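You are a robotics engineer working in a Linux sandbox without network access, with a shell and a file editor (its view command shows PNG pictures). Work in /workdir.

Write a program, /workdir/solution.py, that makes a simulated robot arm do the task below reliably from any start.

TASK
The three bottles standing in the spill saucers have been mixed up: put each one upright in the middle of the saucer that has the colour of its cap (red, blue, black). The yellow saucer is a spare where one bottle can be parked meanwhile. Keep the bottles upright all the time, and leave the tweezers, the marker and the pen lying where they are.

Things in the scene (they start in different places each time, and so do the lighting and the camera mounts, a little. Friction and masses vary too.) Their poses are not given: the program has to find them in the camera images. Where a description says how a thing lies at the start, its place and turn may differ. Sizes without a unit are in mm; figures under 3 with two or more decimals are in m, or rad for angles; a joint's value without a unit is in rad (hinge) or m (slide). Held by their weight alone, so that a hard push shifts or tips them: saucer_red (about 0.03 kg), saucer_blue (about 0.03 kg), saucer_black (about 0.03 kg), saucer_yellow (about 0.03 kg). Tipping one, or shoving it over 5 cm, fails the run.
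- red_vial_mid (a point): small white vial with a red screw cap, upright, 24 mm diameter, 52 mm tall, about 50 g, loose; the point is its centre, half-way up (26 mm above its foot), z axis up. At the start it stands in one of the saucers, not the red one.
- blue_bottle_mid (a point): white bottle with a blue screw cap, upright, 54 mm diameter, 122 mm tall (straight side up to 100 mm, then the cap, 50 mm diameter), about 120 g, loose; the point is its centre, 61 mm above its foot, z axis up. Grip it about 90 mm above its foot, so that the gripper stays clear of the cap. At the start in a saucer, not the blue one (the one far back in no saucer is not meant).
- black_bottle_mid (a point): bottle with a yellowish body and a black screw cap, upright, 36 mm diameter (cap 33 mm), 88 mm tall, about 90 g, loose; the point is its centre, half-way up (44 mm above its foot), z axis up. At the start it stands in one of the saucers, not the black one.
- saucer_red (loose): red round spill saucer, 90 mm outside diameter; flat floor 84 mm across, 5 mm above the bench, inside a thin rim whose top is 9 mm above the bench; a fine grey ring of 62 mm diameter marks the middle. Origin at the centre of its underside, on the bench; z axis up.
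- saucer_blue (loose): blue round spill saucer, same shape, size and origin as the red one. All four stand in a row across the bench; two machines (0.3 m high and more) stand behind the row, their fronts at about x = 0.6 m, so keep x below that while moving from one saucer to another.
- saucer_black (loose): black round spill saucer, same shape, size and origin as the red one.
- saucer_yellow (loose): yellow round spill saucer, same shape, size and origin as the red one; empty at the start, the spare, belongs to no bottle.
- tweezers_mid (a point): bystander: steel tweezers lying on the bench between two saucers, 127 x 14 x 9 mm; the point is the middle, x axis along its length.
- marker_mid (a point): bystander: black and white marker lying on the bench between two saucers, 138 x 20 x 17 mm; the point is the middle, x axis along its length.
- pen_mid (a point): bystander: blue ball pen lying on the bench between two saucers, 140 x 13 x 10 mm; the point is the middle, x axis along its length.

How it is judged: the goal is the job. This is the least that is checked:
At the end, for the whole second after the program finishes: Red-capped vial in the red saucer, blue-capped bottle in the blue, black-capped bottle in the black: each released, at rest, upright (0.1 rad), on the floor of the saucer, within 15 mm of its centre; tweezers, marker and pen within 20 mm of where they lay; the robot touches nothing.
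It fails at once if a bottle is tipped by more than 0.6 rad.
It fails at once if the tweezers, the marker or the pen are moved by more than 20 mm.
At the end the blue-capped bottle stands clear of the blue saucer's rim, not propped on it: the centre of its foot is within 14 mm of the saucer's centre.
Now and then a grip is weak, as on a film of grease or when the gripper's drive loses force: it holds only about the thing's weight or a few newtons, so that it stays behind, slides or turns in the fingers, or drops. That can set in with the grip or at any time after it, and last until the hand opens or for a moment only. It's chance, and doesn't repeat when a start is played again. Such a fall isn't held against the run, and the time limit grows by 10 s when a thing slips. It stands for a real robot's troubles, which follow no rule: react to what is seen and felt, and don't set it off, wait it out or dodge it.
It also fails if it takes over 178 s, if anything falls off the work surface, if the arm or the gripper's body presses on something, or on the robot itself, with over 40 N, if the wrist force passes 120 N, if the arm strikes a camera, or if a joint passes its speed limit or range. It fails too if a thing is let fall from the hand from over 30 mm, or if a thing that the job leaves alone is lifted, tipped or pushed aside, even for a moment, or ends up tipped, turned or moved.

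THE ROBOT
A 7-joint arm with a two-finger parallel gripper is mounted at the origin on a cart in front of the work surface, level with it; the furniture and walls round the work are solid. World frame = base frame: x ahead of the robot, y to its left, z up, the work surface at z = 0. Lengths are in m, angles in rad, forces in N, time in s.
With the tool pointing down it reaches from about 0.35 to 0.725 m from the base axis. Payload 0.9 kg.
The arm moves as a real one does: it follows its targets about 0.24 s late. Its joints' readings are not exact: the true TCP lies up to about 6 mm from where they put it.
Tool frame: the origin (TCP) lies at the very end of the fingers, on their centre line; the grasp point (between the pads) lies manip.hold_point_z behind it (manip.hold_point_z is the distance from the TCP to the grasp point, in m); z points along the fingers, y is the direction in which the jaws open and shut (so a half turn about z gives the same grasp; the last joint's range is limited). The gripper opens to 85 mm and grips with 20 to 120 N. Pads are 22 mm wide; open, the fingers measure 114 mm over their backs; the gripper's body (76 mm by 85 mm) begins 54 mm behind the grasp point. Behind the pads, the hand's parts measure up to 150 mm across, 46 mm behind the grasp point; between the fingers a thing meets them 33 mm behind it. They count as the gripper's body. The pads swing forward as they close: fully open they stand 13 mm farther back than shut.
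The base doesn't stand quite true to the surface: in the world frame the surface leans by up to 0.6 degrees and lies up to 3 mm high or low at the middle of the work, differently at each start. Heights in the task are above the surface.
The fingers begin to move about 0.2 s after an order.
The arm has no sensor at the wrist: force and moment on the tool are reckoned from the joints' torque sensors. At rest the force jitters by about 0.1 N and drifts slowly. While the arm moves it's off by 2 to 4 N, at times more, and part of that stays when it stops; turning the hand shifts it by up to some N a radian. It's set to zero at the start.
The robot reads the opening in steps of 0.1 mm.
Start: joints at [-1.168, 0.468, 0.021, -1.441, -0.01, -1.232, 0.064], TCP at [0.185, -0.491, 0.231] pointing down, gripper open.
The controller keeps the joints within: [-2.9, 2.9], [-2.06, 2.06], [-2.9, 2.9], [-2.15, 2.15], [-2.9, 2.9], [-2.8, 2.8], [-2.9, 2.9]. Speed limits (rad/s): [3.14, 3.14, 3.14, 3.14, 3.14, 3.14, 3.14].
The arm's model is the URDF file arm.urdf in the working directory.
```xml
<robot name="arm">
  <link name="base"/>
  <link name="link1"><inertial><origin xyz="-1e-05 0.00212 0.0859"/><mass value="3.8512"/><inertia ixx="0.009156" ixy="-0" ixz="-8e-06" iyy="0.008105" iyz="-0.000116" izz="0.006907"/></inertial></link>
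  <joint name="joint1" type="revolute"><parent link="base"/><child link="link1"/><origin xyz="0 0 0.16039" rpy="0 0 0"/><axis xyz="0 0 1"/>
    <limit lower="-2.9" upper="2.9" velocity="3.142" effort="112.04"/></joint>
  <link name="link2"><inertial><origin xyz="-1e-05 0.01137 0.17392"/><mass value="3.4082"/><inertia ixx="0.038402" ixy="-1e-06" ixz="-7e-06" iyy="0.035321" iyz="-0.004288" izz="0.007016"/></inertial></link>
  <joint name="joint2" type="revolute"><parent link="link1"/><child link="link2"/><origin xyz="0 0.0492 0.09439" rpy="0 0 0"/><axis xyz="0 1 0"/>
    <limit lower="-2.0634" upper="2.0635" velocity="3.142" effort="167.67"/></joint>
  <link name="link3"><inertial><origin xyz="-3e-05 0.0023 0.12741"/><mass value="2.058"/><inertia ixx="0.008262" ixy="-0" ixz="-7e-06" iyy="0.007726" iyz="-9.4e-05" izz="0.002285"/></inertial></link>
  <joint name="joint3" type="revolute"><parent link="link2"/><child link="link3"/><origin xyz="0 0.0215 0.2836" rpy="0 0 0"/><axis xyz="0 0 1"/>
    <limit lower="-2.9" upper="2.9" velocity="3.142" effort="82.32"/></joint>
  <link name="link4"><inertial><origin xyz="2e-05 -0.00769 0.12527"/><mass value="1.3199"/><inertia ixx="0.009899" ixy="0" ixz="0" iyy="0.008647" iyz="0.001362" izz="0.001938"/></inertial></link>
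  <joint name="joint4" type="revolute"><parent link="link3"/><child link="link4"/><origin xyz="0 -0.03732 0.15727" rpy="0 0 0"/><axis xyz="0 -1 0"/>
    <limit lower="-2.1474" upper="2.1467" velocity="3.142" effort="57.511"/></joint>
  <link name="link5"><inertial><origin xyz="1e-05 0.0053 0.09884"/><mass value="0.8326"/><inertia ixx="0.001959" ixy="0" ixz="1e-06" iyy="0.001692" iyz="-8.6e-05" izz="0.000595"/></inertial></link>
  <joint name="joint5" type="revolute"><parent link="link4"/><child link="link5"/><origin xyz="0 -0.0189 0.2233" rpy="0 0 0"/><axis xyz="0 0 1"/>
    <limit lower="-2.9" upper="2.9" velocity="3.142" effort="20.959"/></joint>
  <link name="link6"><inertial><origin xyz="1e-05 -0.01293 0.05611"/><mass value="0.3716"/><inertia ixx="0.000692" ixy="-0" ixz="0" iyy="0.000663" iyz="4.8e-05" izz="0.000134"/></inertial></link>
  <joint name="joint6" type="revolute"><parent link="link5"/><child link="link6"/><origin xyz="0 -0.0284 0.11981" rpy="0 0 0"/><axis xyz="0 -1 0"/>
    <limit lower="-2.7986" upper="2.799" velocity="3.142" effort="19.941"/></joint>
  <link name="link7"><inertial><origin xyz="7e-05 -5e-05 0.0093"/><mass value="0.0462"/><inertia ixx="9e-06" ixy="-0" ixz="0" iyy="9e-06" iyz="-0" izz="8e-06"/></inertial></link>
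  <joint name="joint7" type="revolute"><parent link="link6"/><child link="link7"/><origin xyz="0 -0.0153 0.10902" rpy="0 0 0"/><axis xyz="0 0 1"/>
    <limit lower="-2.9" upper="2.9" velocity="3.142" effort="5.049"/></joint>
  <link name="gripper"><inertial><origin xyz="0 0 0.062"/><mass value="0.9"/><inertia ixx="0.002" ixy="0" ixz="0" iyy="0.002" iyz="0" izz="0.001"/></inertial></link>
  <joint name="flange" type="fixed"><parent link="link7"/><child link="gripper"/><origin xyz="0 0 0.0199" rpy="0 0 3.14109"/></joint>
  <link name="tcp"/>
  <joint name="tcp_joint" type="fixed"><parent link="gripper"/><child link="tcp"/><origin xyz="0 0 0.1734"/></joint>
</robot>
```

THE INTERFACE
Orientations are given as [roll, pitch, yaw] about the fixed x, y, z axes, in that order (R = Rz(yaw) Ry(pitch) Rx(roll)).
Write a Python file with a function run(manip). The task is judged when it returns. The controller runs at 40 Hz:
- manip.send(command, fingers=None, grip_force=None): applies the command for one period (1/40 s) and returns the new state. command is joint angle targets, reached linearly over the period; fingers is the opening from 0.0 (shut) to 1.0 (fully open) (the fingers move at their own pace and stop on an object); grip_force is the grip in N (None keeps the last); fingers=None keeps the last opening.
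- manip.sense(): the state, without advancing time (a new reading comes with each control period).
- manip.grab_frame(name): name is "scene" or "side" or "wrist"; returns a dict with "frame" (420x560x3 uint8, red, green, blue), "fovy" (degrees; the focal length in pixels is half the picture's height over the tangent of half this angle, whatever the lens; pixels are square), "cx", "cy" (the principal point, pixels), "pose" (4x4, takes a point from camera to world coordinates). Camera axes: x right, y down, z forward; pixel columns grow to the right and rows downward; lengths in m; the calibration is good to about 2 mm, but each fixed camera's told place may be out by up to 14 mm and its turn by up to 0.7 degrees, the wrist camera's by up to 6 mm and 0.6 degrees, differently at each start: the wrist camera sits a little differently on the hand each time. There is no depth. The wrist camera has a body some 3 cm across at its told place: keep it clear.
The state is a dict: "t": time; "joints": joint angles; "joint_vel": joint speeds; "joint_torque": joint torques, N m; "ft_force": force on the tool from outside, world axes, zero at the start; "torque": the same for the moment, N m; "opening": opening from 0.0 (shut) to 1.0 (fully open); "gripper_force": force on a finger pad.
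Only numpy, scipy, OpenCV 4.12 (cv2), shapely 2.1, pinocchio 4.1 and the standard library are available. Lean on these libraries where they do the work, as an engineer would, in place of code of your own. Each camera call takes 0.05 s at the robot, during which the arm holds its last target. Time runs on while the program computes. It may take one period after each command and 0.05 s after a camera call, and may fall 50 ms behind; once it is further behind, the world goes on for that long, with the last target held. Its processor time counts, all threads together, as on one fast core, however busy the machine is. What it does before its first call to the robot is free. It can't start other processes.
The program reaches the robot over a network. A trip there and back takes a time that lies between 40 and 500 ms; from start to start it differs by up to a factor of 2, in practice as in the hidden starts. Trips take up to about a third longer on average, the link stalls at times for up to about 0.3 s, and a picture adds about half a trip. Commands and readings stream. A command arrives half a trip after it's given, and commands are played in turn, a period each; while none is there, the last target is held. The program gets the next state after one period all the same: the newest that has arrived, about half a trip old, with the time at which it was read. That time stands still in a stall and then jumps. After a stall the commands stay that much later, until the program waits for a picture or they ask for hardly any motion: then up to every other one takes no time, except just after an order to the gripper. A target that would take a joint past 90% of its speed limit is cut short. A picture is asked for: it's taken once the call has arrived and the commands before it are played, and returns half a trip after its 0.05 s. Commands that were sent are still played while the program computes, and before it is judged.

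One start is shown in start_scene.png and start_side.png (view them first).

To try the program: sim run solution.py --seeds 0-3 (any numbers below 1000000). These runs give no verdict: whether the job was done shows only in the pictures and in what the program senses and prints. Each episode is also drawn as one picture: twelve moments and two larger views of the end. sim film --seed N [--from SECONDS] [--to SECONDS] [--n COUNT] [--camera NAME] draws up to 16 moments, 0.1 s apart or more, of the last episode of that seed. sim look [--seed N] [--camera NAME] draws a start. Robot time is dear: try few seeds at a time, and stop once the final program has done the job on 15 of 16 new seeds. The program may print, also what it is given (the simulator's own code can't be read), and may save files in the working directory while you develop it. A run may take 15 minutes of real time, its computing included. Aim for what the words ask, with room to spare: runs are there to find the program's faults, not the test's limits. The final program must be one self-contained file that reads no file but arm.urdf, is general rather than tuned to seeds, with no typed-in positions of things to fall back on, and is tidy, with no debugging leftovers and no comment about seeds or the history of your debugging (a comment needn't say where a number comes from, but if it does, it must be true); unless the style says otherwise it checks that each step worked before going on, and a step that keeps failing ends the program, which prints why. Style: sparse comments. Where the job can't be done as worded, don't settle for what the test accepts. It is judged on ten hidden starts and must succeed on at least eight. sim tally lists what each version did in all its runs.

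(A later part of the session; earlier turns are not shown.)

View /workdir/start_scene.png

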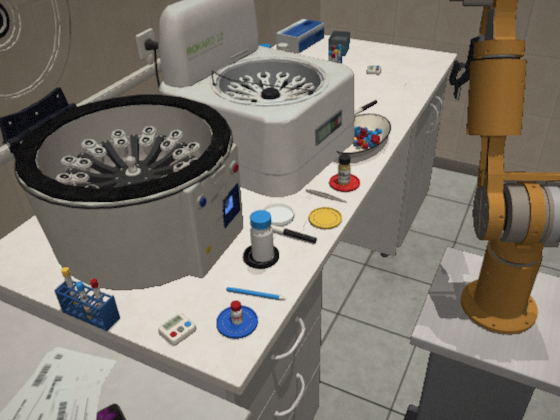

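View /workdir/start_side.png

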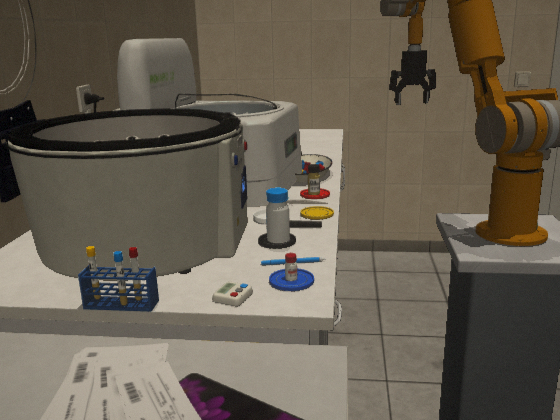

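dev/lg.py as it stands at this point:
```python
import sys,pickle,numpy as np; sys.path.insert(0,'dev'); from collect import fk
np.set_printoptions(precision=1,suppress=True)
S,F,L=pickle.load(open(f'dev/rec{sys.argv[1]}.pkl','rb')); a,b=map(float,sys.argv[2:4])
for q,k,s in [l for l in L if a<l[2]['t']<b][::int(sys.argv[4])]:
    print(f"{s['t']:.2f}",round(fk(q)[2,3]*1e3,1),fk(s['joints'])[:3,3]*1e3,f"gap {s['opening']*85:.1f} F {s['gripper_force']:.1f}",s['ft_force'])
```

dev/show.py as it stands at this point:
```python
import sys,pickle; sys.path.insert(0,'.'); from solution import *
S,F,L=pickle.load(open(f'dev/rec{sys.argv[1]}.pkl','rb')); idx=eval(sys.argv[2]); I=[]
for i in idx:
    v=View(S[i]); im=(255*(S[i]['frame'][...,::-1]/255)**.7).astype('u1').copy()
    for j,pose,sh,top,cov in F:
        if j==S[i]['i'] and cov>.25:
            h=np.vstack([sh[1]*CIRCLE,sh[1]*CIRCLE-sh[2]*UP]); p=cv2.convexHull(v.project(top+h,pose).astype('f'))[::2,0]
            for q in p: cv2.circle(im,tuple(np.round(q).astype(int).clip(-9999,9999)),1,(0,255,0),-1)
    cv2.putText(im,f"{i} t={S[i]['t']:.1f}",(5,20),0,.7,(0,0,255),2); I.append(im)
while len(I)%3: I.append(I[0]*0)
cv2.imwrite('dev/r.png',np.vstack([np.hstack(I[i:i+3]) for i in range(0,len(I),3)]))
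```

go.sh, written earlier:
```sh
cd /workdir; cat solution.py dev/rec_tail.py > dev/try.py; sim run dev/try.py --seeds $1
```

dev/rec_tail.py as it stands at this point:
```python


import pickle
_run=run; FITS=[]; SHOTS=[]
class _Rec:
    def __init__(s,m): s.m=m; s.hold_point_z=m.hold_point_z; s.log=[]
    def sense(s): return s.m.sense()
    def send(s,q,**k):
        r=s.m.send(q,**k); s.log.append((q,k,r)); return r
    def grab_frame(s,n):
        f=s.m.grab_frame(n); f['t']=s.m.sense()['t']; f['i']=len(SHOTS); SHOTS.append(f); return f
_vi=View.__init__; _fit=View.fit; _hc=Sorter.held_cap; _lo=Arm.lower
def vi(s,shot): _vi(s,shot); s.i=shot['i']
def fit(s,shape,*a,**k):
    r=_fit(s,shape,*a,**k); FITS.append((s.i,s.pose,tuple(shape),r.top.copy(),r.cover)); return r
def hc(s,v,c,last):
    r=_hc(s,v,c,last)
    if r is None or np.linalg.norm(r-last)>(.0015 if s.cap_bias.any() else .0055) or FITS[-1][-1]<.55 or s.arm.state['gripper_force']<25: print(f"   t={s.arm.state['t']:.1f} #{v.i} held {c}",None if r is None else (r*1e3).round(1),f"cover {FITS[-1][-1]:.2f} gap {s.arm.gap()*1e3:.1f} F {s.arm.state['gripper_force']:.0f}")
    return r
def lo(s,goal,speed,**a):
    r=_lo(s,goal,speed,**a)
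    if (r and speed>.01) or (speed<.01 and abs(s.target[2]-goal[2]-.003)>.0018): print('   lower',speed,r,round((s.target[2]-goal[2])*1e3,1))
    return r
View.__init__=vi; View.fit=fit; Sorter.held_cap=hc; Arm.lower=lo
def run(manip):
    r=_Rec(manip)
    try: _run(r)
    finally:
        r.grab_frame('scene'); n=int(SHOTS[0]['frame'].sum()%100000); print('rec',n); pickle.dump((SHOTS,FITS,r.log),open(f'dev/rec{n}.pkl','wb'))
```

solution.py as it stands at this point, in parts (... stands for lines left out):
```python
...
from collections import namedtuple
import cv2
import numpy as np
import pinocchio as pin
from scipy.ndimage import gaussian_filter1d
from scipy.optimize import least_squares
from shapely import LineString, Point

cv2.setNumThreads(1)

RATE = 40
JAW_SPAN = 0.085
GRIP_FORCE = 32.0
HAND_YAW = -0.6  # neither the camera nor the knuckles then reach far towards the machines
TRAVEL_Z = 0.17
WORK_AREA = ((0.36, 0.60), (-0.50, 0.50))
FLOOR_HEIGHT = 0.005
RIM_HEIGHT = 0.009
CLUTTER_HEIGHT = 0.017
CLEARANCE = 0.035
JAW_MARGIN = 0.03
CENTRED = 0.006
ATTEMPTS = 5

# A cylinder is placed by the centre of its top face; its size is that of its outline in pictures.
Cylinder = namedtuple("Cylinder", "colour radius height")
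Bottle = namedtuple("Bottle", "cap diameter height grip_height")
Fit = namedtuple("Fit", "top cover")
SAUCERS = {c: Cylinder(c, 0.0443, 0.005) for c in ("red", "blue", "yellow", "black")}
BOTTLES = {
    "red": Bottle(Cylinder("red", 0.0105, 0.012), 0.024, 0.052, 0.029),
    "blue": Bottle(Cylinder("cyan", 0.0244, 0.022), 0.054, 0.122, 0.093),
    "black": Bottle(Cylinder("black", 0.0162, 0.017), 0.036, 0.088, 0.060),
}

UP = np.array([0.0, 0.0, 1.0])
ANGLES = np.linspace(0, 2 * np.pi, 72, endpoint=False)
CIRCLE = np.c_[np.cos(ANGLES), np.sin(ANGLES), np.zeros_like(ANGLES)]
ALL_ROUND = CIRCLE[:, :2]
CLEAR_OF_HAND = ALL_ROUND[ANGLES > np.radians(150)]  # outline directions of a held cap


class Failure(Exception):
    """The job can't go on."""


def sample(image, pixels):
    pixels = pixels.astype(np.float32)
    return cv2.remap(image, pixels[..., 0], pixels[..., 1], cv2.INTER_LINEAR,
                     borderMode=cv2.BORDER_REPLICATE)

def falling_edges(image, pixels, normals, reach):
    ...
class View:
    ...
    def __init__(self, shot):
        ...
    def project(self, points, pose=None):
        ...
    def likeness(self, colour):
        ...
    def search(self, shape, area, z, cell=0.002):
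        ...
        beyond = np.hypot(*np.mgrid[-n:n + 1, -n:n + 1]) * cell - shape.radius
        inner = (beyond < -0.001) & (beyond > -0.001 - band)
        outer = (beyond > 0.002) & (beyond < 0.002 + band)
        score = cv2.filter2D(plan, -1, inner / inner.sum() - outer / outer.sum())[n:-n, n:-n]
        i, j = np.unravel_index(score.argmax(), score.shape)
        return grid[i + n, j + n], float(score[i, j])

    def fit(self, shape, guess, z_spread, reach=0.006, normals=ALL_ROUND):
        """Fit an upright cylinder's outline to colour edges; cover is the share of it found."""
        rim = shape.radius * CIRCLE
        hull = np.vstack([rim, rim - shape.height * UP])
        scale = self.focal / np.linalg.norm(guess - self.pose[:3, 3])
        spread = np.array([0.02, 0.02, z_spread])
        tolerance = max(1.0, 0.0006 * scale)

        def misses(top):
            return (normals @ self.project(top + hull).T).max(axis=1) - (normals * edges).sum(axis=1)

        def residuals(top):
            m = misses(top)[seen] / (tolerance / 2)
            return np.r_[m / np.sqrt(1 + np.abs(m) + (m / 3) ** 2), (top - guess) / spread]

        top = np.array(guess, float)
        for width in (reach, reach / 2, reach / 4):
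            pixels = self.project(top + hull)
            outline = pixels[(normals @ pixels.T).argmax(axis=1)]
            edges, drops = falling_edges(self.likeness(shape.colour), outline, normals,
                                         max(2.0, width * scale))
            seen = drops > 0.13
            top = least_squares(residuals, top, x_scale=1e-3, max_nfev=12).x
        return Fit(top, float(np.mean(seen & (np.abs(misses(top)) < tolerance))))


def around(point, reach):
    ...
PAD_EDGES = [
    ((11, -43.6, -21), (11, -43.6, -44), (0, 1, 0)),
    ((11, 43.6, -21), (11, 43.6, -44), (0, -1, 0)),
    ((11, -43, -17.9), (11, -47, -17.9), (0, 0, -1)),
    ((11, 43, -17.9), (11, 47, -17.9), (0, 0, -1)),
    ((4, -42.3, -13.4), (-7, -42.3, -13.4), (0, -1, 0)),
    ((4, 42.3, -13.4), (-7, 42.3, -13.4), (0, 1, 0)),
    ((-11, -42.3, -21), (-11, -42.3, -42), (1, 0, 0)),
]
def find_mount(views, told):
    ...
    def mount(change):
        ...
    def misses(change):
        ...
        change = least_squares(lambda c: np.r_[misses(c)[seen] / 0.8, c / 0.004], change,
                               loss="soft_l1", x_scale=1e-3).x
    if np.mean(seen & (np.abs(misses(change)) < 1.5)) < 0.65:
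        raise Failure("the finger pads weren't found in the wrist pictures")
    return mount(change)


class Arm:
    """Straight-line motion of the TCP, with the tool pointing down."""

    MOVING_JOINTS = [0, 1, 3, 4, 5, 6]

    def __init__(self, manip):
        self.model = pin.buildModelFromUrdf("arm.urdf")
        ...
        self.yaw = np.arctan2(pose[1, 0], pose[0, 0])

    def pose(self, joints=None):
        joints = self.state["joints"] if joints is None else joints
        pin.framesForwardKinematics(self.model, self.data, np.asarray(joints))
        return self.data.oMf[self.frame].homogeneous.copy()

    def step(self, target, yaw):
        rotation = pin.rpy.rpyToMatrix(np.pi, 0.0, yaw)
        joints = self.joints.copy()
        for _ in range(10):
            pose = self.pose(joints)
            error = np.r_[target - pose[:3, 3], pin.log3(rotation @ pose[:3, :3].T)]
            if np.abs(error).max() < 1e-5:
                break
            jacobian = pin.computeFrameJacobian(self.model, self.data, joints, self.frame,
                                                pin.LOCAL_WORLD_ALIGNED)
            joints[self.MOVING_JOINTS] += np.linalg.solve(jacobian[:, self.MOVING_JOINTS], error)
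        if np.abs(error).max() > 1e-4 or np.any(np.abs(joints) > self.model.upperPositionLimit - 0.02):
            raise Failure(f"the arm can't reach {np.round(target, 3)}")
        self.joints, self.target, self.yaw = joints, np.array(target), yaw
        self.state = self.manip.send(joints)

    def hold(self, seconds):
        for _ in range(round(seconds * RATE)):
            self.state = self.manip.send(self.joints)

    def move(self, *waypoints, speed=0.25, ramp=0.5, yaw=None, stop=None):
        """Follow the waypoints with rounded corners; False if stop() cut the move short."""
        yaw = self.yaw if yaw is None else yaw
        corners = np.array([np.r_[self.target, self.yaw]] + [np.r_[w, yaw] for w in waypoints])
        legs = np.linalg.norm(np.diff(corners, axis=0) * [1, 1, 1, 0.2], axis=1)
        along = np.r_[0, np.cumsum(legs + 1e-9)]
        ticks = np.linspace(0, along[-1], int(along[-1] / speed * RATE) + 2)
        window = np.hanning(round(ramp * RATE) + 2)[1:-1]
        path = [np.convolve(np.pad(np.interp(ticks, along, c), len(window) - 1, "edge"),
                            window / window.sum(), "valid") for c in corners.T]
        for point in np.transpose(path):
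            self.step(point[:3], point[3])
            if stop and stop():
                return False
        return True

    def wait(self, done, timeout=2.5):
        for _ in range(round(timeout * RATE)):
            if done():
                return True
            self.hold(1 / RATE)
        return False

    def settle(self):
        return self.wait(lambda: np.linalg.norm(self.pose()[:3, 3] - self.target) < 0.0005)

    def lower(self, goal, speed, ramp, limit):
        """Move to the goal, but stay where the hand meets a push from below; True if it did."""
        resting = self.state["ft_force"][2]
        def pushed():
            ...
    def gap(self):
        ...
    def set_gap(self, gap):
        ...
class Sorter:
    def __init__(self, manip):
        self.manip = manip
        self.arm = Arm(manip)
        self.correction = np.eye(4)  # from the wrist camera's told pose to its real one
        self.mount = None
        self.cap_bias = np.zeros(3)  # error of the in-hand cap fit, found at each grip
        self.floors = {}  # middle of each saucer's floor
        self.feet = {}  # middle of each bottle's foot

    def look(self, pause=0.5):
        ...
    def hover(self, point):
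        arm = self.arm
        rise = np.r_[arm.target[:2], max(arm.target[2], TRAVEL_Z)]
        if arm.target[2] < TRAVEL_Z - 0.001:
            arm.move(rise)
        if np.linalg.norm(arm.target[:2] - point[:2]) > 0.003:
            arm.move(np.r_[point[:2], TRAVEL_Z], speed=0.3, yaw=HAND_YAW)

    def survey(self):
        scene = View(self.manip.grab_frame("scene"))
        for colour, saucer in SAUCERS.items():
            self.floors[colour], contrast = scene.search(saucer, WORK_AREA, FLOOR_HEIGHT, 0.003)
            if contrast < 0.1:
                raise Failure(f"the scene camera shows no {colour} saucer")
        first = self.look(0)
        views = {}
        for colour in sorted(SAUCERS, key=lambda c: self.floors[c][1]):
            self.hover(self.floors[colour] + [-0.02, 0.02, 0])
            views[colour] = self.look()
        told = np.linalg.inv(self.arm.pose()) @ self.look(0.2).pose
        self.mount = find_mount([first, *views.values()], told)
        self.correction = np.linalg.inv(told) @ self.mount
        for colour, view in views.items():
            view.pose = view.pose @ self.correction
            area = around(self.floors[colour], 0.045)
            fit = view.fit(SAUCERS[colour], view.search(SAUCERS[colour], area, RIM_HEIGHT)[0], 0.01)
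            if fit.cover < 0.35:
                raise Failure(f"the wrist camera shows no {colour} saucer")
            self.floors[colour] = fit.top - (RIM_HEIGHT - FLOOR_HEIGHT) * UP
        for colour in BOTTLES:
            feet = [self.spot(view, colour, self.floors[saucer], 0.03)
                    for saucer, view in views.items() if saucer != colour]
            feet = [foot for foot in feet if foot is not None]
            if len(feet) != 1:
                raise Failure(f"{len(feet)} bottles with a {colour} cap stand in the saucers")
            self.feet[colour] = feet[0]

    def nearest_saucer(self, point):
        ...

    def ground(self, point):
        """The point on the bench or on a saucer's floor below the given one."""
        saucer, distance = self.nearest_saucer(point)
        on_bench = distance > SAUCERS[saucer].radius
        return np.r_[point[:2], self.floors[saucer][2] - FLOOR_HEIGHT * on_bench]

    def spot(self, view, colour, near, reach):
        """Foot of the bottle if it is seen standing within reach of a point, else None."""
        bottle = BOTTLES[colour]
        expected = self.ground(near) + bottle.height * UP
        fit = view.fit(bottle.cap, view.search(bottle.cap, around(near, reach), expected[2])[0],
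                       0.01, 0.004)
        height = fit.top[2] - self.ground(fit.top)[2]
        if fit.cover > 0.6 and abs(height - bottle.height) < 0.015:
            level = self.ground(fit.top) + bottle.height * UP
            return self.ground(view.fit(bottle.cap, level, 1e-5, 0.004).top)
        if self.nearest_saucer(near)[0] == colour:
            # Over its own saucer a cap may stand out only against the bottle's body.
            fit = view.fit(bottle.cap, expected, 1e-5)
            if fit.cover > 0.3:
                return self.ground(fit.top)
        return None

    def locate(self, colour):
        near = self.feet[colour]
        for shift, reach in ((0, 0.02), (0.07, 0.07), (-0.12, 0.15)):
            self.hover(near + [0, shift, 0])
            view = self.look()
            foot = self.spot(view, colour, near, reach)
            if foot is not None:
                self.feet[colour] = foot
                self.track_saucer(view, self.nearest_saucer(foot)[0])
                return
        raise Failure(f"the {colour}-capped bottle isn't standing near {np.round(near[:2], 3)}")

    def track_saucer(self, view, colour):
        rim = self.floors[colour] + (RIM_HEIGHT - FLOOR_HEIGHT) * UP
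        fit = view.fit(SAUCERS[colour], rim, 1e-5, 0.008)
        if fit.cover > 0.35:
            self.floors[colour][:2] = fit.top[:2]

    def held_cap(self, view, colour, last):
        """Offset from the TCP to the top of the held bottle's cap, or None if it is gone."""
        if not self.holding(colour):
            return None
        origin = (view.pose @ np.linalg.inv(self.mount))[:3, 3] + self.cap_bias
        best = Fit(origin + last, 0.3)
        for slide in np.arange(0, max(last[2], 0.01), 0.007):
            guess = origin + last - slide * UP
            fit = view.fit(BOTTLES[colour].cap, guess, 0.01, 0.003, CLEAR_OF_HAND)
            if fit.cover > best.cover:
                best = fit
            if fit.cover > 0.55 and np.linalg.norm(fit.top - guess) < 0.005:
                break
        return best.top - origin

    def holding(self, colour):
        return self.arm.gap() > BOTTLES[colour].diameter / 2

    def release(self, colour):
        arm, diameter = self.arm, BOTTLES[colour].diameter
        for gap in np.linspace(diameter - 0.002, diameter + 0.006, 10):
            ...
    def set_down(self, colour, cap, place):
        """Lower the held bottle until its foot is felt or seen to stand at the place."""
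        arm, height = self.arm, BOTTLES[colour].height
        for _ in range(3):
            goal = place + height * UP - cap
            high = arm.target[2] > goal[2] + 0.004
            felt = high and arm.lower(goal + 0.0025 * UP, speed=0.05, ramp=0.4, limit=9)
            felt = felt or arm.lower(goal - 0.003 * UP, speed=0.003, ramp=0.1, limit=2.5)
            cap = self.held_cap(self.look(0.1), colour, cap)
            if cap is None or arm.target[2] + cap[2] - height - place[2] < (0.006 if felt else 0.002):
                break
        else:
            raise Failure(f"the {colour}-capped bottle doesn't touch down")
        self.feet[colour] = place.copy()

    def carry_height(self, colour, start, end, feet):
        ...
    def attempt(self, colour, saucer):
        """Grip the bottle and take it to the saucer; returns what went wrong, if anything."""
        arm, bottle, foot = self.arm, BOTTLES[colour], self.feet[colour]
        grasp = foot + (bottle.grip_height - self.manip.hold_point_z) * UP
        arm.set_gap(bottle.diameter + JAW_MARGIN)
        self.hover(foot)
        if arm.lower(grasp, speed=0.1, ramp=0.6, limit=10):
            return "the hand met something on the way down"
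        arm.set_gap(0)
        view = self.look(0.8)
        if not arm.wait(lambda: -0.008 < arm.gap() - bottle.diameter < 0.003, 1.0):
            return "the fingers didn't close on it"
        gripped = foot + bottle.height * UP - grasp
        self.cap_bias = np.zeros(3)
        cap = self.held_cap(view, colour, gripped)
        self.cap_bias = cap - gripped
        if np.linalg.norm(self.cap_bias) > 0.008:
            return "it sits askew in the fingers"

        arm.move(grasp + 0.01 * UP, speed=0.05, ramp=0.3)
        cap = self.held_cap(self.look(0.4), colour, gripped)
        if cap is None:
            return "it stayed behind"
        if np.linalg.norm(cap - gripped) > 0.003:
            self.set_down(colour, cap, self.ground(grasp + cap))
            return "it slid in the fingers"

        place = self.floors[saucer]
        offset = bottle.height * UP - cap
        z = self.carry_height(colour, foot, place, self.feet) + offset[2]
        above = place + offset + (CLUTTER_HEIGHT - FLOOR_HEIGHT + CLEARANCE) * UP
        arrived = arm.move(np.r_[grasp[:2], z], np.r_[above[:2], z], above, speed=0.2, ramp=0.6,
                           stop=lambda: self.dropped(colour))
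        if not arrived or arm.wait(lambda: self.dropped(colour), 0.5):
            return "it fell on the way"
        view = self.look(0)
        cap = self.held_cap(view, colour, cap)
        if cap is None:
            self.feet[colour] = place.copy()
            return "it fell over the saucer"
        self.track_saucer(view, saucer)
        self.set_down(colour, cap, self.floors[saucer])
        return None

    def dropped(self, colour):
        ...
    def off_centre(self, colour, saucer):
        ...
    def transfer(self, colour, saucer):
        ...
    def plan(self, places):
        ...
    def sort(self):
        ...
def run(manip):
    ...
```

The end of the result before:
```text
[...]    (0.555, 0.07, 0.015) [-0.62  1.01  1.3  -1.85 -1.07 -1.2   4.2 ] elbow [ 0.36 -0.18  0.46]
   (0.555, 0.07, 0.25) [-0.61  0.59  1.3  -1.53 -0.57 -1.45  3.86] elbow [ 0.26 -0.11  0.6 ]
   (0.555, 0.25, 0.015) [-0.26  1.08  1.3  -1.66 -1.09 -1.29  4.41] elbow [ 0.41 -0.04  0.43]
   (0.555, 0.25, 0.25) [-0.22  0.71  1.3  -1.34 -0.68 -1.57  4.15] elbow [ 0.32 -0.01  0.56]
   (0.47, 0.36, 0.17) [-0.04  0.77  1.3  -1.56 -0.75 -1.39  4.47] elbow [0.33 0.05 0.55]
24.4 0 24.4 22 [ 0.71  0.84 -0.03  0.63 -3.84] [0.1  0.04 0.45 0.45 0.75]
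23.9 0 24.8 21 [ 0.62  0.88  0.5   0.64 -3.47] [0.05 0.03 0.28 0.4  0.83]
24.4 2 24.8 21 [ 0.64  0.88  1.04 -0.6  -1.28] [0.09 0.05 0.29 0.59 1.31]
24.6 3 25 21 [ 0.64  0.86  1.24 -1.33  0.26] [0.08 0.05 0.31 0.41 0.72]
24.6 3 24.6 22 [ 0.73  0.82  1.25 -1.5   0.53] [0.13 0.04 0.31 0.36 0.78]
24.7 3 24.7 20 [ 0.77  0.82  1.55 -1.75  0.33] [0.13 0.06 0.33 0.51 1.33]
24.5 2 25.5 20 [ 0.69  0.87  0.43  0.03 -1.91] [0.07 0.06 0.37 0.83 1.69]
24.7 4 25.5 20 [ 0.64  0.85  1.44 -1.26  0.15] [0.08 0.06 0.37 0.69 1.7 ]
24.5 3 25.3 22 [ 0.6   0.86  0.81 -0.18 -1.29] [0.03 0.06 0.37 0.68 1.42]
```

```bash
cd /workdir; cp solution.py dev/v2.py; python3 - <<'E'
s=open('solution.py').read()
def rep(a,b):
    global s
    assert a in s,a
    s=s.replace(a,b)
def between(a,b,new):
    global s
    i=s.index(a); j=s.index(b,i); s=s[:i]+new+s[j:]
between("HAND_YAW =","TRAVEL_Z","")
rep("class Arm:",'''def posture(point):
    """Tool yaw and joint 3 angle for working at a point.

    The hand's flat side faces the machines and its camera the robot; swinging the elbow out
    keeps joint 7 within its range.
    """
    return np.array([max(np.arctan2(point[1], point[0]), -0.15) - np.pi, -1.0])


class Arm:''')
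rep("    def step(self, target, yaw):","    def step(self, target, yaw, swivel):")
rep("        joints = self.joints.copy()\n","        joints = self.joints.copy()\n        joints[2] = swivel\n")
rep("ramp=0.5, yaw=None, stop=None","ramp=0.5, stop=None")
between("        yaw = self.yaw if yaw is None","        along =",'''        corners = np.array([np.r_[self.target, self.yaw, self.joints[2]],
                            *(np.r_[w, posture(w)] for w in waypoints)])
        legs = np.linalg.norm(np.diff(corners, axis=0) * [1, 1, 1, 0.2, 0.3], axis=1)
''')
rep("self.step(point[:3], point[3])","self.step(point[:3], *point[3:])")
between("    def settle","    def lower","")
between("        rise = np.r_","    def survey",'''        if arm.target[2] < TRAVEL_Z - 0.001:
            arm.move(np.r_[arm.target[:2], TRAVEL_Z])
        if np.linalg.norm(arm.target[:2] - point[:2]) > 0.003:
            arm.move(np.r_[point[:2], TRAVEL_Z], speed=0.3)

''')
rep("self.floors[colour] + [-0.02, 0.02, 0]","self.floors[colour] - [0.01, 0, 0]")
between("    def spot","    def track_saucer",'''    def spot(self, view, colour, near, reach):
        """Foot of the bottle if it is seen standing within reach of a point, else None."""
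        bottle = BOTTLES[colour]
        guess, _ = view.search(bottle.cap, around(near, reach), near[2] + bottle.height)
        fit = view.fit(bottle.cap, guess, 0.01, 0.004)
        too_high = fit.top[2] - self.ground(fit.top)[2] - bottle.height
        if fit.cover < 0.6 or abs(too_high) > 0.016:
            return None
        ray = fit.top - view.pose[:3, 3]
        return self.ground(fit.top - ray * too_high / ray[2])

    def spot_at_home(self, view, colour):
        """Like spot, in the bottle's own saucer, where the cap shows only against the body."""
        bottle, floor = BOTTLES[colour], self.floors[colour]
        top = floor + bottle.height * UP
        footward = view.project(floor) - view.project(top)
        normals = ALL_ROUND[ALL_ROUND @ footward > 0.3 * np.linalg.norm(footward)]
        room = SAUCERS[colour].radius - bottle.diameter / 2
        shifts = np.mgrid[-3:4, -3:4, 0:1].reshape(3, -1).T * 0.008
        for shift in sorted(shifts, key=np.linalg.norm):
            fit = view.fit(bottle.cap, top + shift, 1e-5, 0.005, normals)
            if fit.cover > 0.75 and np.linalg.norm(fit.top - top) < room:
                return self.ground(fit.top)
        return None

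    def locate(self, colour):
        near = self.feet[colour]
        for shift in (0, 0.06, -0.06):
            self.hover(near + [0, shift, 0])
            view = self.look()
            foot = None
            if np.linalg.norm(near - self.floors[colour]) < 0.07 and colour == BOTTLES[colour].cap.colour:
                foot = self.spot_at_home(view, colour)
            for reach in (0.015, 0.05, 0.1):
                if foot is None:
                    foot = self.spot(view, colour, near, reach)
            if foot is not None:
                self.feet[colour] = foot
                self.track_saucer(view, self.nearest_saucer(foot)[0])
                return
        raise Failure(f"the {colour}-capped bottle isn't standing near {np.round(near[:2], 3)}")

''')
rep("        arm.set_gap(bottle.diameter + JAW_MARGIN)\n",'''        if self.nearest_saucer(foot)[1] > 0.02:
            grasp[2] = max(grasp[2], foot[2] + CLUTTER_HEIGHT + 0.003)
        arm.set_gap(bottle.diameter + JAW_MARGIN)
''')
rep("self.cap_bias) > 0.008","self.cap_bias) > 0.012"); rep("CLEARANCE = 0.035","CLEARANCE = 0.04")
open('solution.py','w').write(s)
t=open('dev/rec_tail.py').read().replace("else .0055","else .007"); open('dev/rec_tail.py','w').write(t)
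E
cat > dev/t9.py <<'E'
import sys,pickle,time; sys.path.insert(0,'.'); from solution import *
np.set_printoptions(precision=2,suppress=True,linewidth=220)
class M:
    q=np.array([-1.168,.468,.021,-1.441,-.01,-1.232,.064]); Q=[]
    def sense(s): return {'joints':s.q}
    def send(s,q,**k): s.q=q; s.Q.append(q); return s.sense()
m=M(); so=Sorter(m); rng=np.random.default_rng(0)
so.arm.move([.47,-.38,.17],speed=.3)
for i in range(150): so.arm.move(rng.uniform([.41,-.42,.01],[.56,.40,.22]),speed=.3)
Q=np.array(m.Q); print(Q.min(0),Q.max(0),abs(np.diff(Q,axis=0)).max(0)*40)
for n in (10901,39674,61692,28061,91606,66764,38482):
    S,F,L=pickle.load(open(f'dev/rec{n}.pkl','rb')); P={f[0]:f[1] for f in F}; out=[]
    for c in ('red','black'):
        i,_,_,top,_=[f for f in F if f[2][0]==c and f[2][1]>.04][-1]; v=View(S[i]); v.pose=P[i]
        for d in ([0,0,0],[.012,-.01,0]):
            so.floors={c:top-.004*UP+d}; r=so.spot_at_home(v,c); out.append(None if r is None else (r-top)[:2]*1e3)
    print(n,*out)
E
python3 dev/t9.py && bash dev/go.sh 5
```

```text
[-1.17  0.47 -1.   -1.76 -0.01 -1.62  0.06] [ 1.16  1.33  0.02 -0.69  1.1  -0.98  2.85] [0.76 0.63 0.5  1.1  0.78 0.62 1.1 ]
10901 [ 0.4  -0.78] [ 0.39 -0.77] [-0.07  0.1 ] [-0.01  0.2 ]
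39674 [ 0.11 -1.25] [ 0.15 -1.2 ] [ 0.24 -0.73] [ 0.36 -0.66]
61692 [ 0.22 -0.64] [0.53 0.51] [ 0.38 -0.71] [ 0.38 -0.73]
28061 [ 0.46 -0.85] [ 0.44 -0.84] [ 0.12 -0.16] [ 0.1  -0.09]
91606 [ 0.81 -0.29] [ 0.79 -0.28] [ 0.68 -0.59] [ 0.73 -0.51]
66764 [ 0.24 -0.9 ] [-0.45  1.37] [-0.31 -0.16] [-0.41 -0.21]
38482 [ 0.7 -0.8] [-0.23 -0.4 ] [ 0.35 -0.7 ] [ 0.43 -0.67]
seed 5: ran (122.77 s, 0.3 s of it while the program computed)
  peaks (forces smoothed over 0.04 s; joint_speed as a share of its limit): {'wrist_N': 26.57, 'joint_speed': 0.32}
  printed:
    red-capped bottle in the yellow saucer, 0.7 mm off centre
    blue-capped bottle in the blue saucer, 1.7 mm off centre
       t=54.7 #20 held black [ 0.  -0.4 46.2] cover 0.71 gap 34.3 F 19
       t=56.1 #21 held black [-2.2  1.4 49.5] cover 0.56 gap 33.5 F 33
       lower 0.05 True 4.2
       lower 0.003 True 9.0
       lower 0.05 True 4.0
    black-capped bottle: it slid in the fingers
       t=72.0 #26 held black [ 0.1 -0.1 46.5] cover 0.68 gap 34.8 F 7
       t=73.4 #27 held black [ 2.4 -0.3 33.5] cover 0.66 gap 34.3 F 7
       lower 0.003 False 0.0
       t=74.1 #28 held black [ 1.9 -0.4 33.7] cover 0.71 gap 34.3 F 7
    black-capped bottle: it slid in the fingers
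       lower 0.003 True 1.0
    black-capped bottle in the black saucer, 0.9 mm off centre
    red-capped bottle in the red saucer, 0.4 mm off centre
    Final check:
    red-capped bottle in the red saucer, 0.6 mm off centre
    blue-capped bottle in the blue saucer, 1.7 mm off centre
    black-capped bottle in the black saucer, 0.8 mm off centre
    Done: each bottle stands in its own saucer.
    rec 66764
seed 5 drawn, picture: /workdir/pics/film_24_5.png
1 run
```

```bash
cd /workdir; python3 dev/lg.py 66764 53.5 67 10; python3 dev/show.py 66764 "[4,19,20,21,22,23,24,25,27]"
```

View /workdir/dev/r.png

View /workdir/pics/film_24_5.png

```text
53.51 43.1 [ 494.2 -317.9   43.1] gap 66.0 F 0.0 [ 2.6 -3.9  1.2]
53.77 43.1 [ 494.1 -317.9   43.1] gap 65.5 F 0.0 [ 2.6 -3.9  1.3]
54.00 43.1 [ 494.3 -318.    43.3] gap 33.9 F 31.8 [ 2.2 -3.3  8.5]
54.84 44.4 [ 494.2 -317.9   43.1] gap 34.5 F 12.6 [ 2.4 -3.6  0.9]
55.12 52.7 [ 494.2 -317.9   43.1] gap 34.5 F 12.5 [ 2.5 -3.6  0.9]
55.37 53.1 [ 494.2 -317.9   43.1] gap 34.5 F 12.5 [ 2.5 -3.6  0.9]
55.66 53.1 [ 492.6 -317.6   47.8] gap 33.5 F 33.2 [ 2.8 -3.6 -1.2]
56.32 50.6 [ 494.2 -317.7   53. ] gap 33.5 F 33.2 [ 2.2 -3.5 -1.4]
56.62 43.2 [ 494.3 -317.7   53. ] gap 33.5 F 33.2 [ 2.2 -3.5 -1.3]
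56.86 42.8 [ 494.3 -317.7   53. ] gap 33.5 F 33.2 [ 1.8 -3.7 -0.9]
57.12 42.8 [ 496.1 -318.2   46.9] gap 33.5 F 34.9 [ 5.1 -2.1 19.1]
57.79 47.0 [ 496.5 -318.2   47. ] gap 33.5 F 34.0 [ 2.5 -2.3  9.5]
58.08 44.5 [ 496.3 -318.1   47. ] gap 33.5 F 33.8 [ 2.5 -2.7  6.4]
58.28 43.3 [ 496.3 -318.1   47. ] gap 33.5 F 33.8 [ 2.5 -2.8  6.3]
58.59 43.3 [ 496.3 -318.2   47. ] gap 33.5 F 33.9 [ 3.  -2.3  7.7]
58.83 43.3 [ 496.4 -318.3   46.9] gap 33.5 F 34.7 [ 3.  -1.4 16.4]
59.07 43.3 [ 496.4 -318.3   46.9] gap 33.5 F 34.9 [ 3.1 -1.3 17.8]
59.34 43.3 [ 496.4 -318.3   46.9] gap 33.5 F 34.9 [ 3.  -1.2 18.1]
59.58 43.3 [ 496.4 -318.3   46.8] gap 33.5 F 34.9 [ 3.1 -1.2 18.1]
59.83 43.3 [ 496.4 -318.3   46.8] gap 33.5 F 34.9 [ 3.  -1.2 18.1]
60.08 43.3 [ 496.4 -318.3   46.8] gap 33.5 F 34.9 [ 3.  -1.2 18.1]
60.33 43.3 [ 496.4 -318.3   46.9] gap 33.5 F 34.9 [ 3.  -1.1 18.2]
60.58 43.3 [ 496.4 -318.3   46.8] gap 33.5 F 34.9 [ 3.  -1.2 18.2]
60.83 43.3 [ 496.4 -318.3   46.8] gap 33.5 F 34.9 [ 3.  -1.2 18.1]
61.08 42.6 [ 496.4 -318.3   46.8] gap 33.5 F 34.9 [ 2.9 -1.1 18.1]
61.33 41.8 [ 496.4 -318.3   46.8] gap 33.5 F 34.9 [ 3.  -1.2 18.2]
61.58 41.1 [ 496.5 -318.3   46.8] gap 33.5 F 35.1 [ 2.4 -1.  20.2]
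61.84 44.8 [ 496.5 -318.4   46.8] gap 33.5 F 35.4 [ 1.9  0.2 23.3]
62.58 46.7 [ 496.6 -318.3   47. ] gap 33.5 F 33.5 [ 1.6 -2.1  3.4]
62.83 43.5 [ 496.8 -318.1   47.1] gap 33.5 F 33.4 [ 2.5 -3.   2.3]
63.08 42.9 [ 496.8 -318.2   47. ] gap 33.5 F 33.6 [ 2.8 -2.5  4.7]
63.33 42.9 [ 496.7 -318.4   46.9] gap 33.5 F 34.7 [ 4.3 -0.4 15.8]
64.06 46.9 [ 497.  -318.3   46.9] gap 33.5 F 34.2 [ 2.5 -1.4 10.7]
64.31 46.9 [ 496.9 -318.3   47. ] gap 33.5 F 33.8 [ 2.4 -2.   6.3]
64.58 46.9 [ 496.8 -318.3   46.9] gap 34.7 F 7.9 [ 2.1 -2.6  2.6]
64.78 46.9 [ 496.6 -318.3   46.4] gap 41.4 F 0.0 [ 2.5 -2.3  1.7]
65.07 50.5 [ 496.6 -318.3   46.4] gap 66.0 F 0.0 [ 2.5 -2.2  1.7]
65.31 93.1 [ 496.6 -318.3   46.4] gap 66.0 F 0.0 [ 2.6 -2.2  1.7]
65.57 150.9 [ 495.4 -318.1   48.9] gap 66.0 F 0.0 [ 2.3 -2.3  0.6]
65.81 169.9 [ 497.1 -317.7   84.8] gap 66.0 F 0.0 [ 3.7 -2.   0. ]
66.06 170.0 [ 498.  -318.   137.3] gap 66.0 F 0.0 [ 3.3 -2.7  1.2]
66.31 170.0 [ 497.3 -318.3  164.4] gap 66.0 F 0.0 [ 3.8 -2.8 -0.2]
66.57 170.0 [ 496.3 -318.3  169.1] gap 66.0 F 0.0 [ 3.3 -3.1 -0.6]
66.83 170.0 [ 492.5 -317.9  170.1] gap 66.0 F 0.0 [ 3.6 -2.4 -1.5]
```

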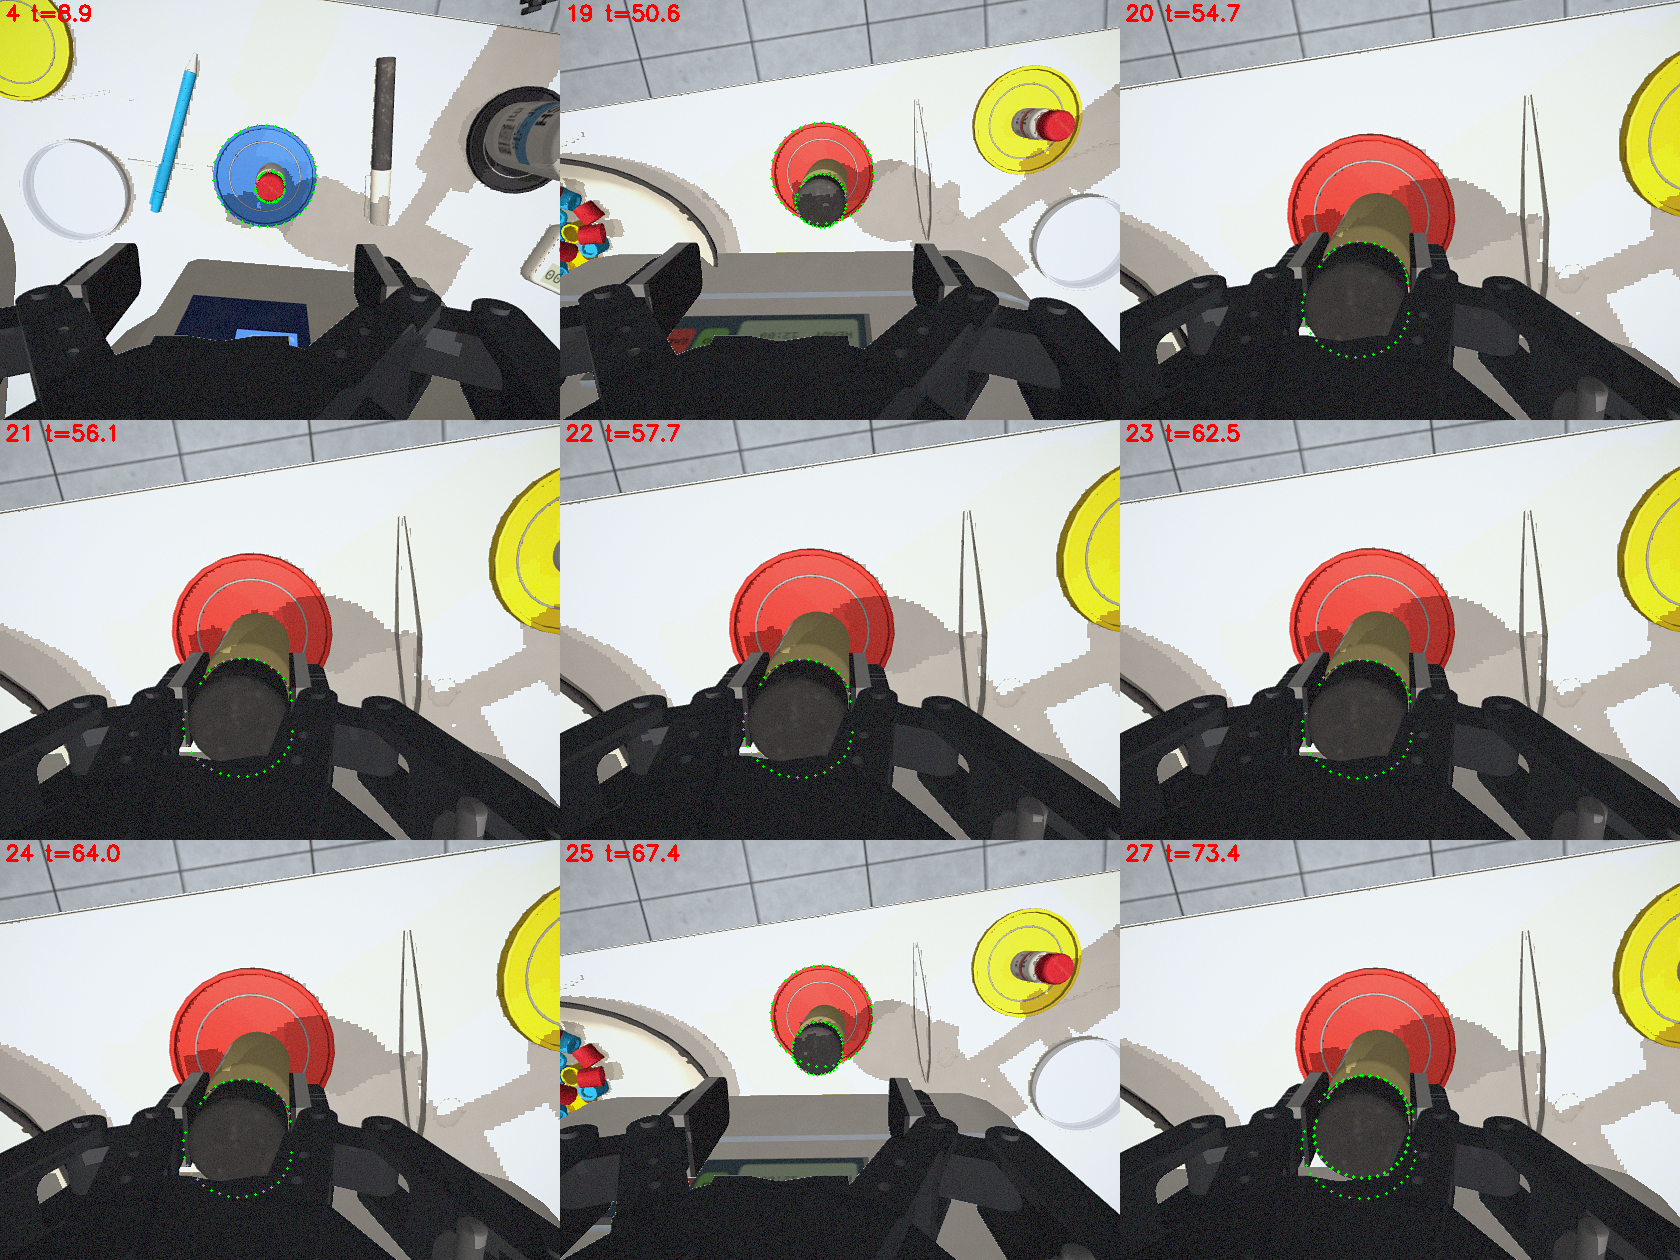

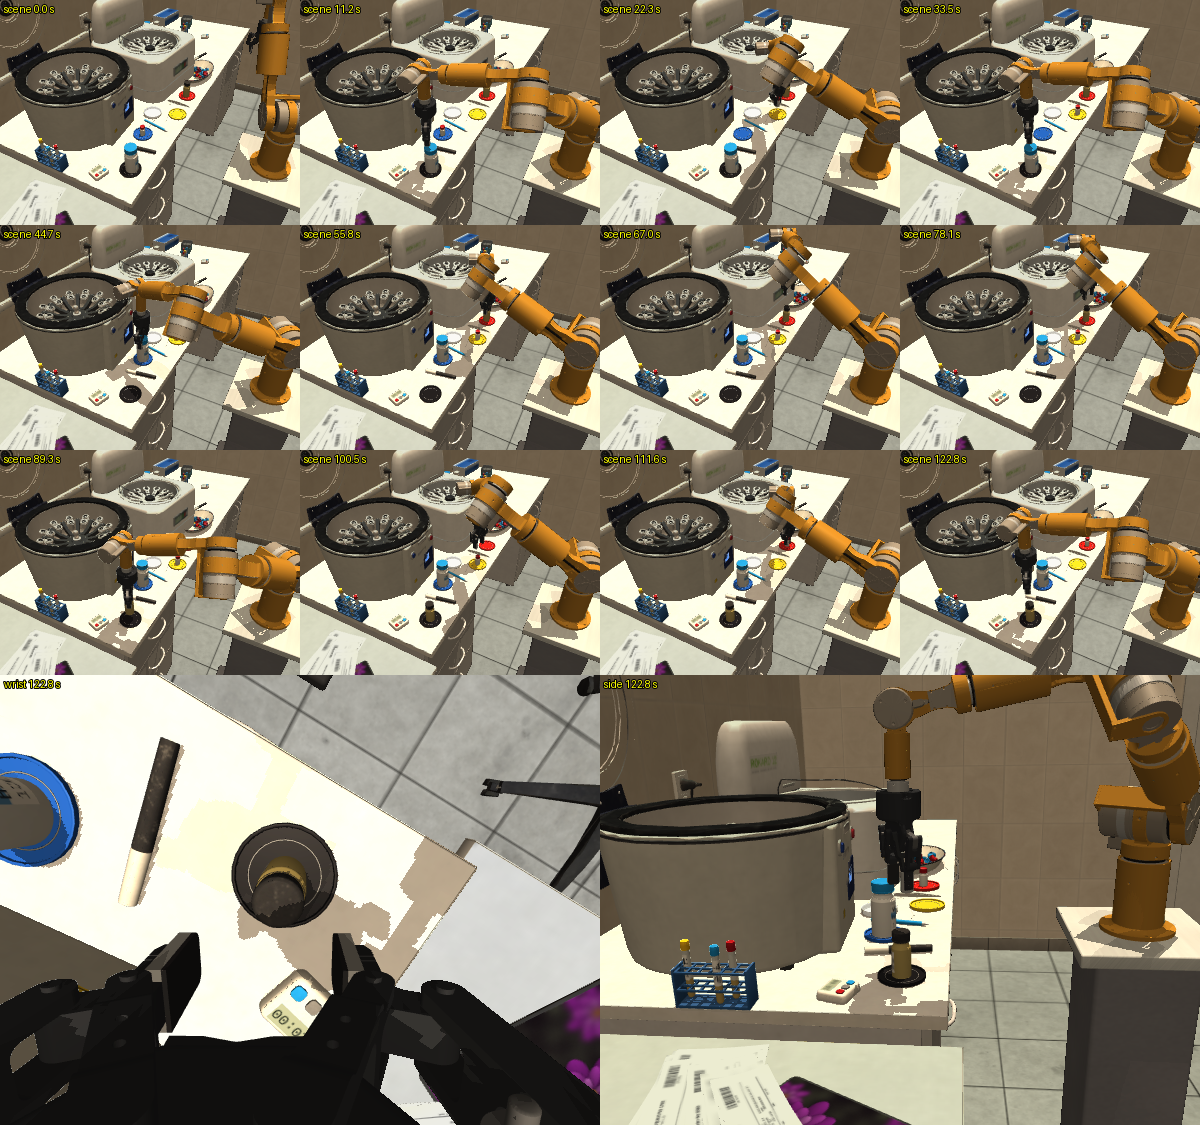

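```bash
cd /workdir; python3 - <<'E'
s=open('solution.py').read()
def rep(a,b):
    global s
    assert a in s,a
    s=s.replace(a,b)
def between(a,b,new):
    global s
    i=s.index(a); j=s.index(b,i); s=s[:i]+new+s[j:]
between("CLEAR_OF_HAND =","\n\nclass Failure",'''CLEAR_OF_HAND = ALL_ROUND[ALL_ROUND[:, 1] < -0.5]  # outline directions of a held cap

# How far a fit may stray from its guess along x, y and z.
FREE = np.array([0.02, 0.02, 0.01])
LEVEL = np.array([0.02, 0.02, 1e-6])
PLUMB = np.array([1e-6, 1e-6, 0.02])
''')
rep("guess, z_spread, reach","guess, spread, reach"); rep("        spread = np.array([0.02, 0.02, z_spread])\n","")
rep("RIM_HEIGHT)[0], 0.01)","RIM_HEIGHT)[0], FREE)"); rep("guess, 0.01, 0.004","guess, FREE, 0.004"); rep("shift, 1e-5,","shift, LEVEL,"); rep("rim, 1e-5,","rim, LEVEL,")
between("    def held_cap","    def holding",'''    def tcp_in(self, view):
        return (view.pose @ np.linalg.inv(self.mount))[:3, 3]

    def held_cap(self, view, colour, last):
        """Offset from the TCP to the top of the held bottle's cap, or None if it is gone."""
        if not self.holding(colour):
            return None
        origin = self.tcp_in(view) + self.cap_bias
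        best = Fit(origin + last, 0.5)
        for slide in np.arange(0, max(last[2], 0.01), 0.007):
            fit = view.fit(BOTTLES[colour].cap, origin + last - slide * UP, PLUMB, 0.003, CLEAR_OF_HAND)
            best = max(best, fit, key=lambda f: f.cover)
            if best.cover > 0.8:
                break
        return best.top - origin

''')
between("        self.cap_bias = np.zeros(3)\n        cap =","            return \"it sits askew",'''        top = self.tcp_in(view) + gripped
        fit = view.fit(bottle.cap, top, LEVEL, 0.004, CLEAR_OF_HAND)
        self.cap_bias = fit.top - top
        if fit.cover < 0.4:
''')
rep('''        if np.linalg.norm(cap - gripped) > 0.003:
            self.set_down(colour, cap, self.ground(grasp + cap))
            return "it slid in the fingers"''','''        if np.linalg.norm(cap - gripped) > 0.003 or arm.state["gripper_force"] < GRIP_FORCE / 2:
            self.set_down(colour, cap, foot)
            return "the grip was weak"''')
rep('''(0.006 if felt else 0.002):
                break
''','''(0.01 if felt else 0.002):
                break
            if felt:
                arm.move(arm.target + 0.003 * UP, ramp=0.2)
                arm.hold(1.0)
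''')
open('solution.py','w').write(s)
t=open('dev/rec_tail.py').read().replace("FITS[-1][-1]<.55","FITS[-1][-1]<.8"); open('dev/rec_tail.py','w').write(t)
E
cat > dev/t10.py <<'E'
import sys,pickle,time; sys.path.insert(0,'.'); from solution import *
np.set_printoptions(precision=1,suppress=True,linewidth=220)
for n in (66764,10901,39674,61692,28061):
    S,F,L=pickle.load(open(f'dev/rec{n}.pkl','rb')); P={f[0]:f[1] for f in F}; B={f[0]:(f[2][0],f[3]) for f in F if f[2][1]<.03 and f[0]>6}
    def V(i): v=View(S[i]); v.pose=P[i]; return v
    for i in B:
        if i+1 in B and P[i][2,3]>.3 and P[i+1][2,3]<.24:
            c=B[i][0].replace('cyan','blue'); f=V(i+1).fit(BOTTLES[c].cap,B[i][1],LEVEL,.004,CLEAR_OF_HAND); out=[]; j=i+2
            while j in P and P[j][2,3]<.3:
                g0=f.top+P[j][:3,3]-P[i+1][:3,3]
                if abs(P[j][0,0]-P[i+1][0,0])<.003:
                    g=max([V(j).fit(BOTTLES[c].cap,g0-k*UP,PLUMB,.003,CLEAR_OF_HAND) for k in (0,.007)],key=lambda f:f.cover); out.append(f"{(g.top-g0)[2]*1e3:.1f}/{g.cover:.2f}")
                j+=1
            print(n,c,i,(f.top-B[i][1])*1e3,round(f.cover,2),*out)
E
python3 dev/t10.py
```

```text
66764 red 7 [-0.6  0.3  0. ] 1.0 -0.3/1.00
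66764 blue 13 [-0.7 -0.9  0. ] 0.79 -0.9/0.83
66764 black 19 [-0.2 -0.6  0. ] 0.92 -4.2/0.92 -0.7/0.92
66764 black 25 [-0.  -0.6  0. ] 0.96 -7.0/0.92 -7.8/0.92
66764 black 29 [-0.1 -0.6  0. ] 1.0 -0.3/1.00
66764 red 35 [-0.6 -0.3  0. ] 1.0 -0.3/1.00 -0.1/1.00 0.3/1.00
10901 blue 7 [ 0.4 -1.1 -0. ] 0.75 0.2/0.75 0.2/0.83 0.1/0.83
10901 black 13 [ 0.8 -0.8  0. ] 1.0 0.5/0.96 0.3/1.00
10901 red 18 [ 0.9 -0.7  0. ] 1.0 0.1/1.00 -0.1/1.00
10901 blue 23 [-0.  -0.8 -0. ] 0.83 -0.4/0.71 -0.2/0.92
10901 blue 27 [ 0.1 -0.6 -0. ] 0.79 -0.6/0.79 -0.2/0.88 -0.3/0.88
39674 blue 7 [-0.2 -0.9 -0. ] 0.88 -0.8/0.88 -0.6/0.83
39674 black 13 [ 0.4 -0.8  0. ] 0.92 -0.0/0.92 0.3/0.92
39674 red 18 [ 0.6 -0.8  0. ] 1.0 0.1/1.00 0.0/1.00
39674 blue 23 [ 0.3 -1.  -0. ] 0.75 0.1/0.83 0.2/0.83
61692 black 7 [ 0.6 -0.5  0. ] 1.0 0.1/0.92 0.3/0.96 0.0/1.00
61692 red 13 [ 0.7 -0.8  0. ] 1.0 0.2/1.00 0.1/1.00 -0.2/1.00
61692 blue 19 [ 0.8 -2.4 -0. ] 0.88 0.4/0.88 0.2/0.83 -0.4/0.88
61692 black 25 [ 0.5 -0.2  0. ] 0.96 -0.1/0.96 -0.0/0.96 -0.8/1.00
28061 red 7 [ 0.8 -0.8  0. ] 1.0 0.1/1.00 0.1/1.00 -0.1/1.00
28061 blue 13 [-0.6 -1.  -0. ] 0.79 -0.4/0.88 -0.1/0.88 -0.4/0.92
28061 black 19 [ 0.9 -0.7  0. ] 0.92 0.3/0.92 0.1/0.96 0.1/0.96
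28061 red 25 [ 0.8 -1.1  0. ] 1.0 0.2/1.00 0.1/1.00 -0.4/1.00
```

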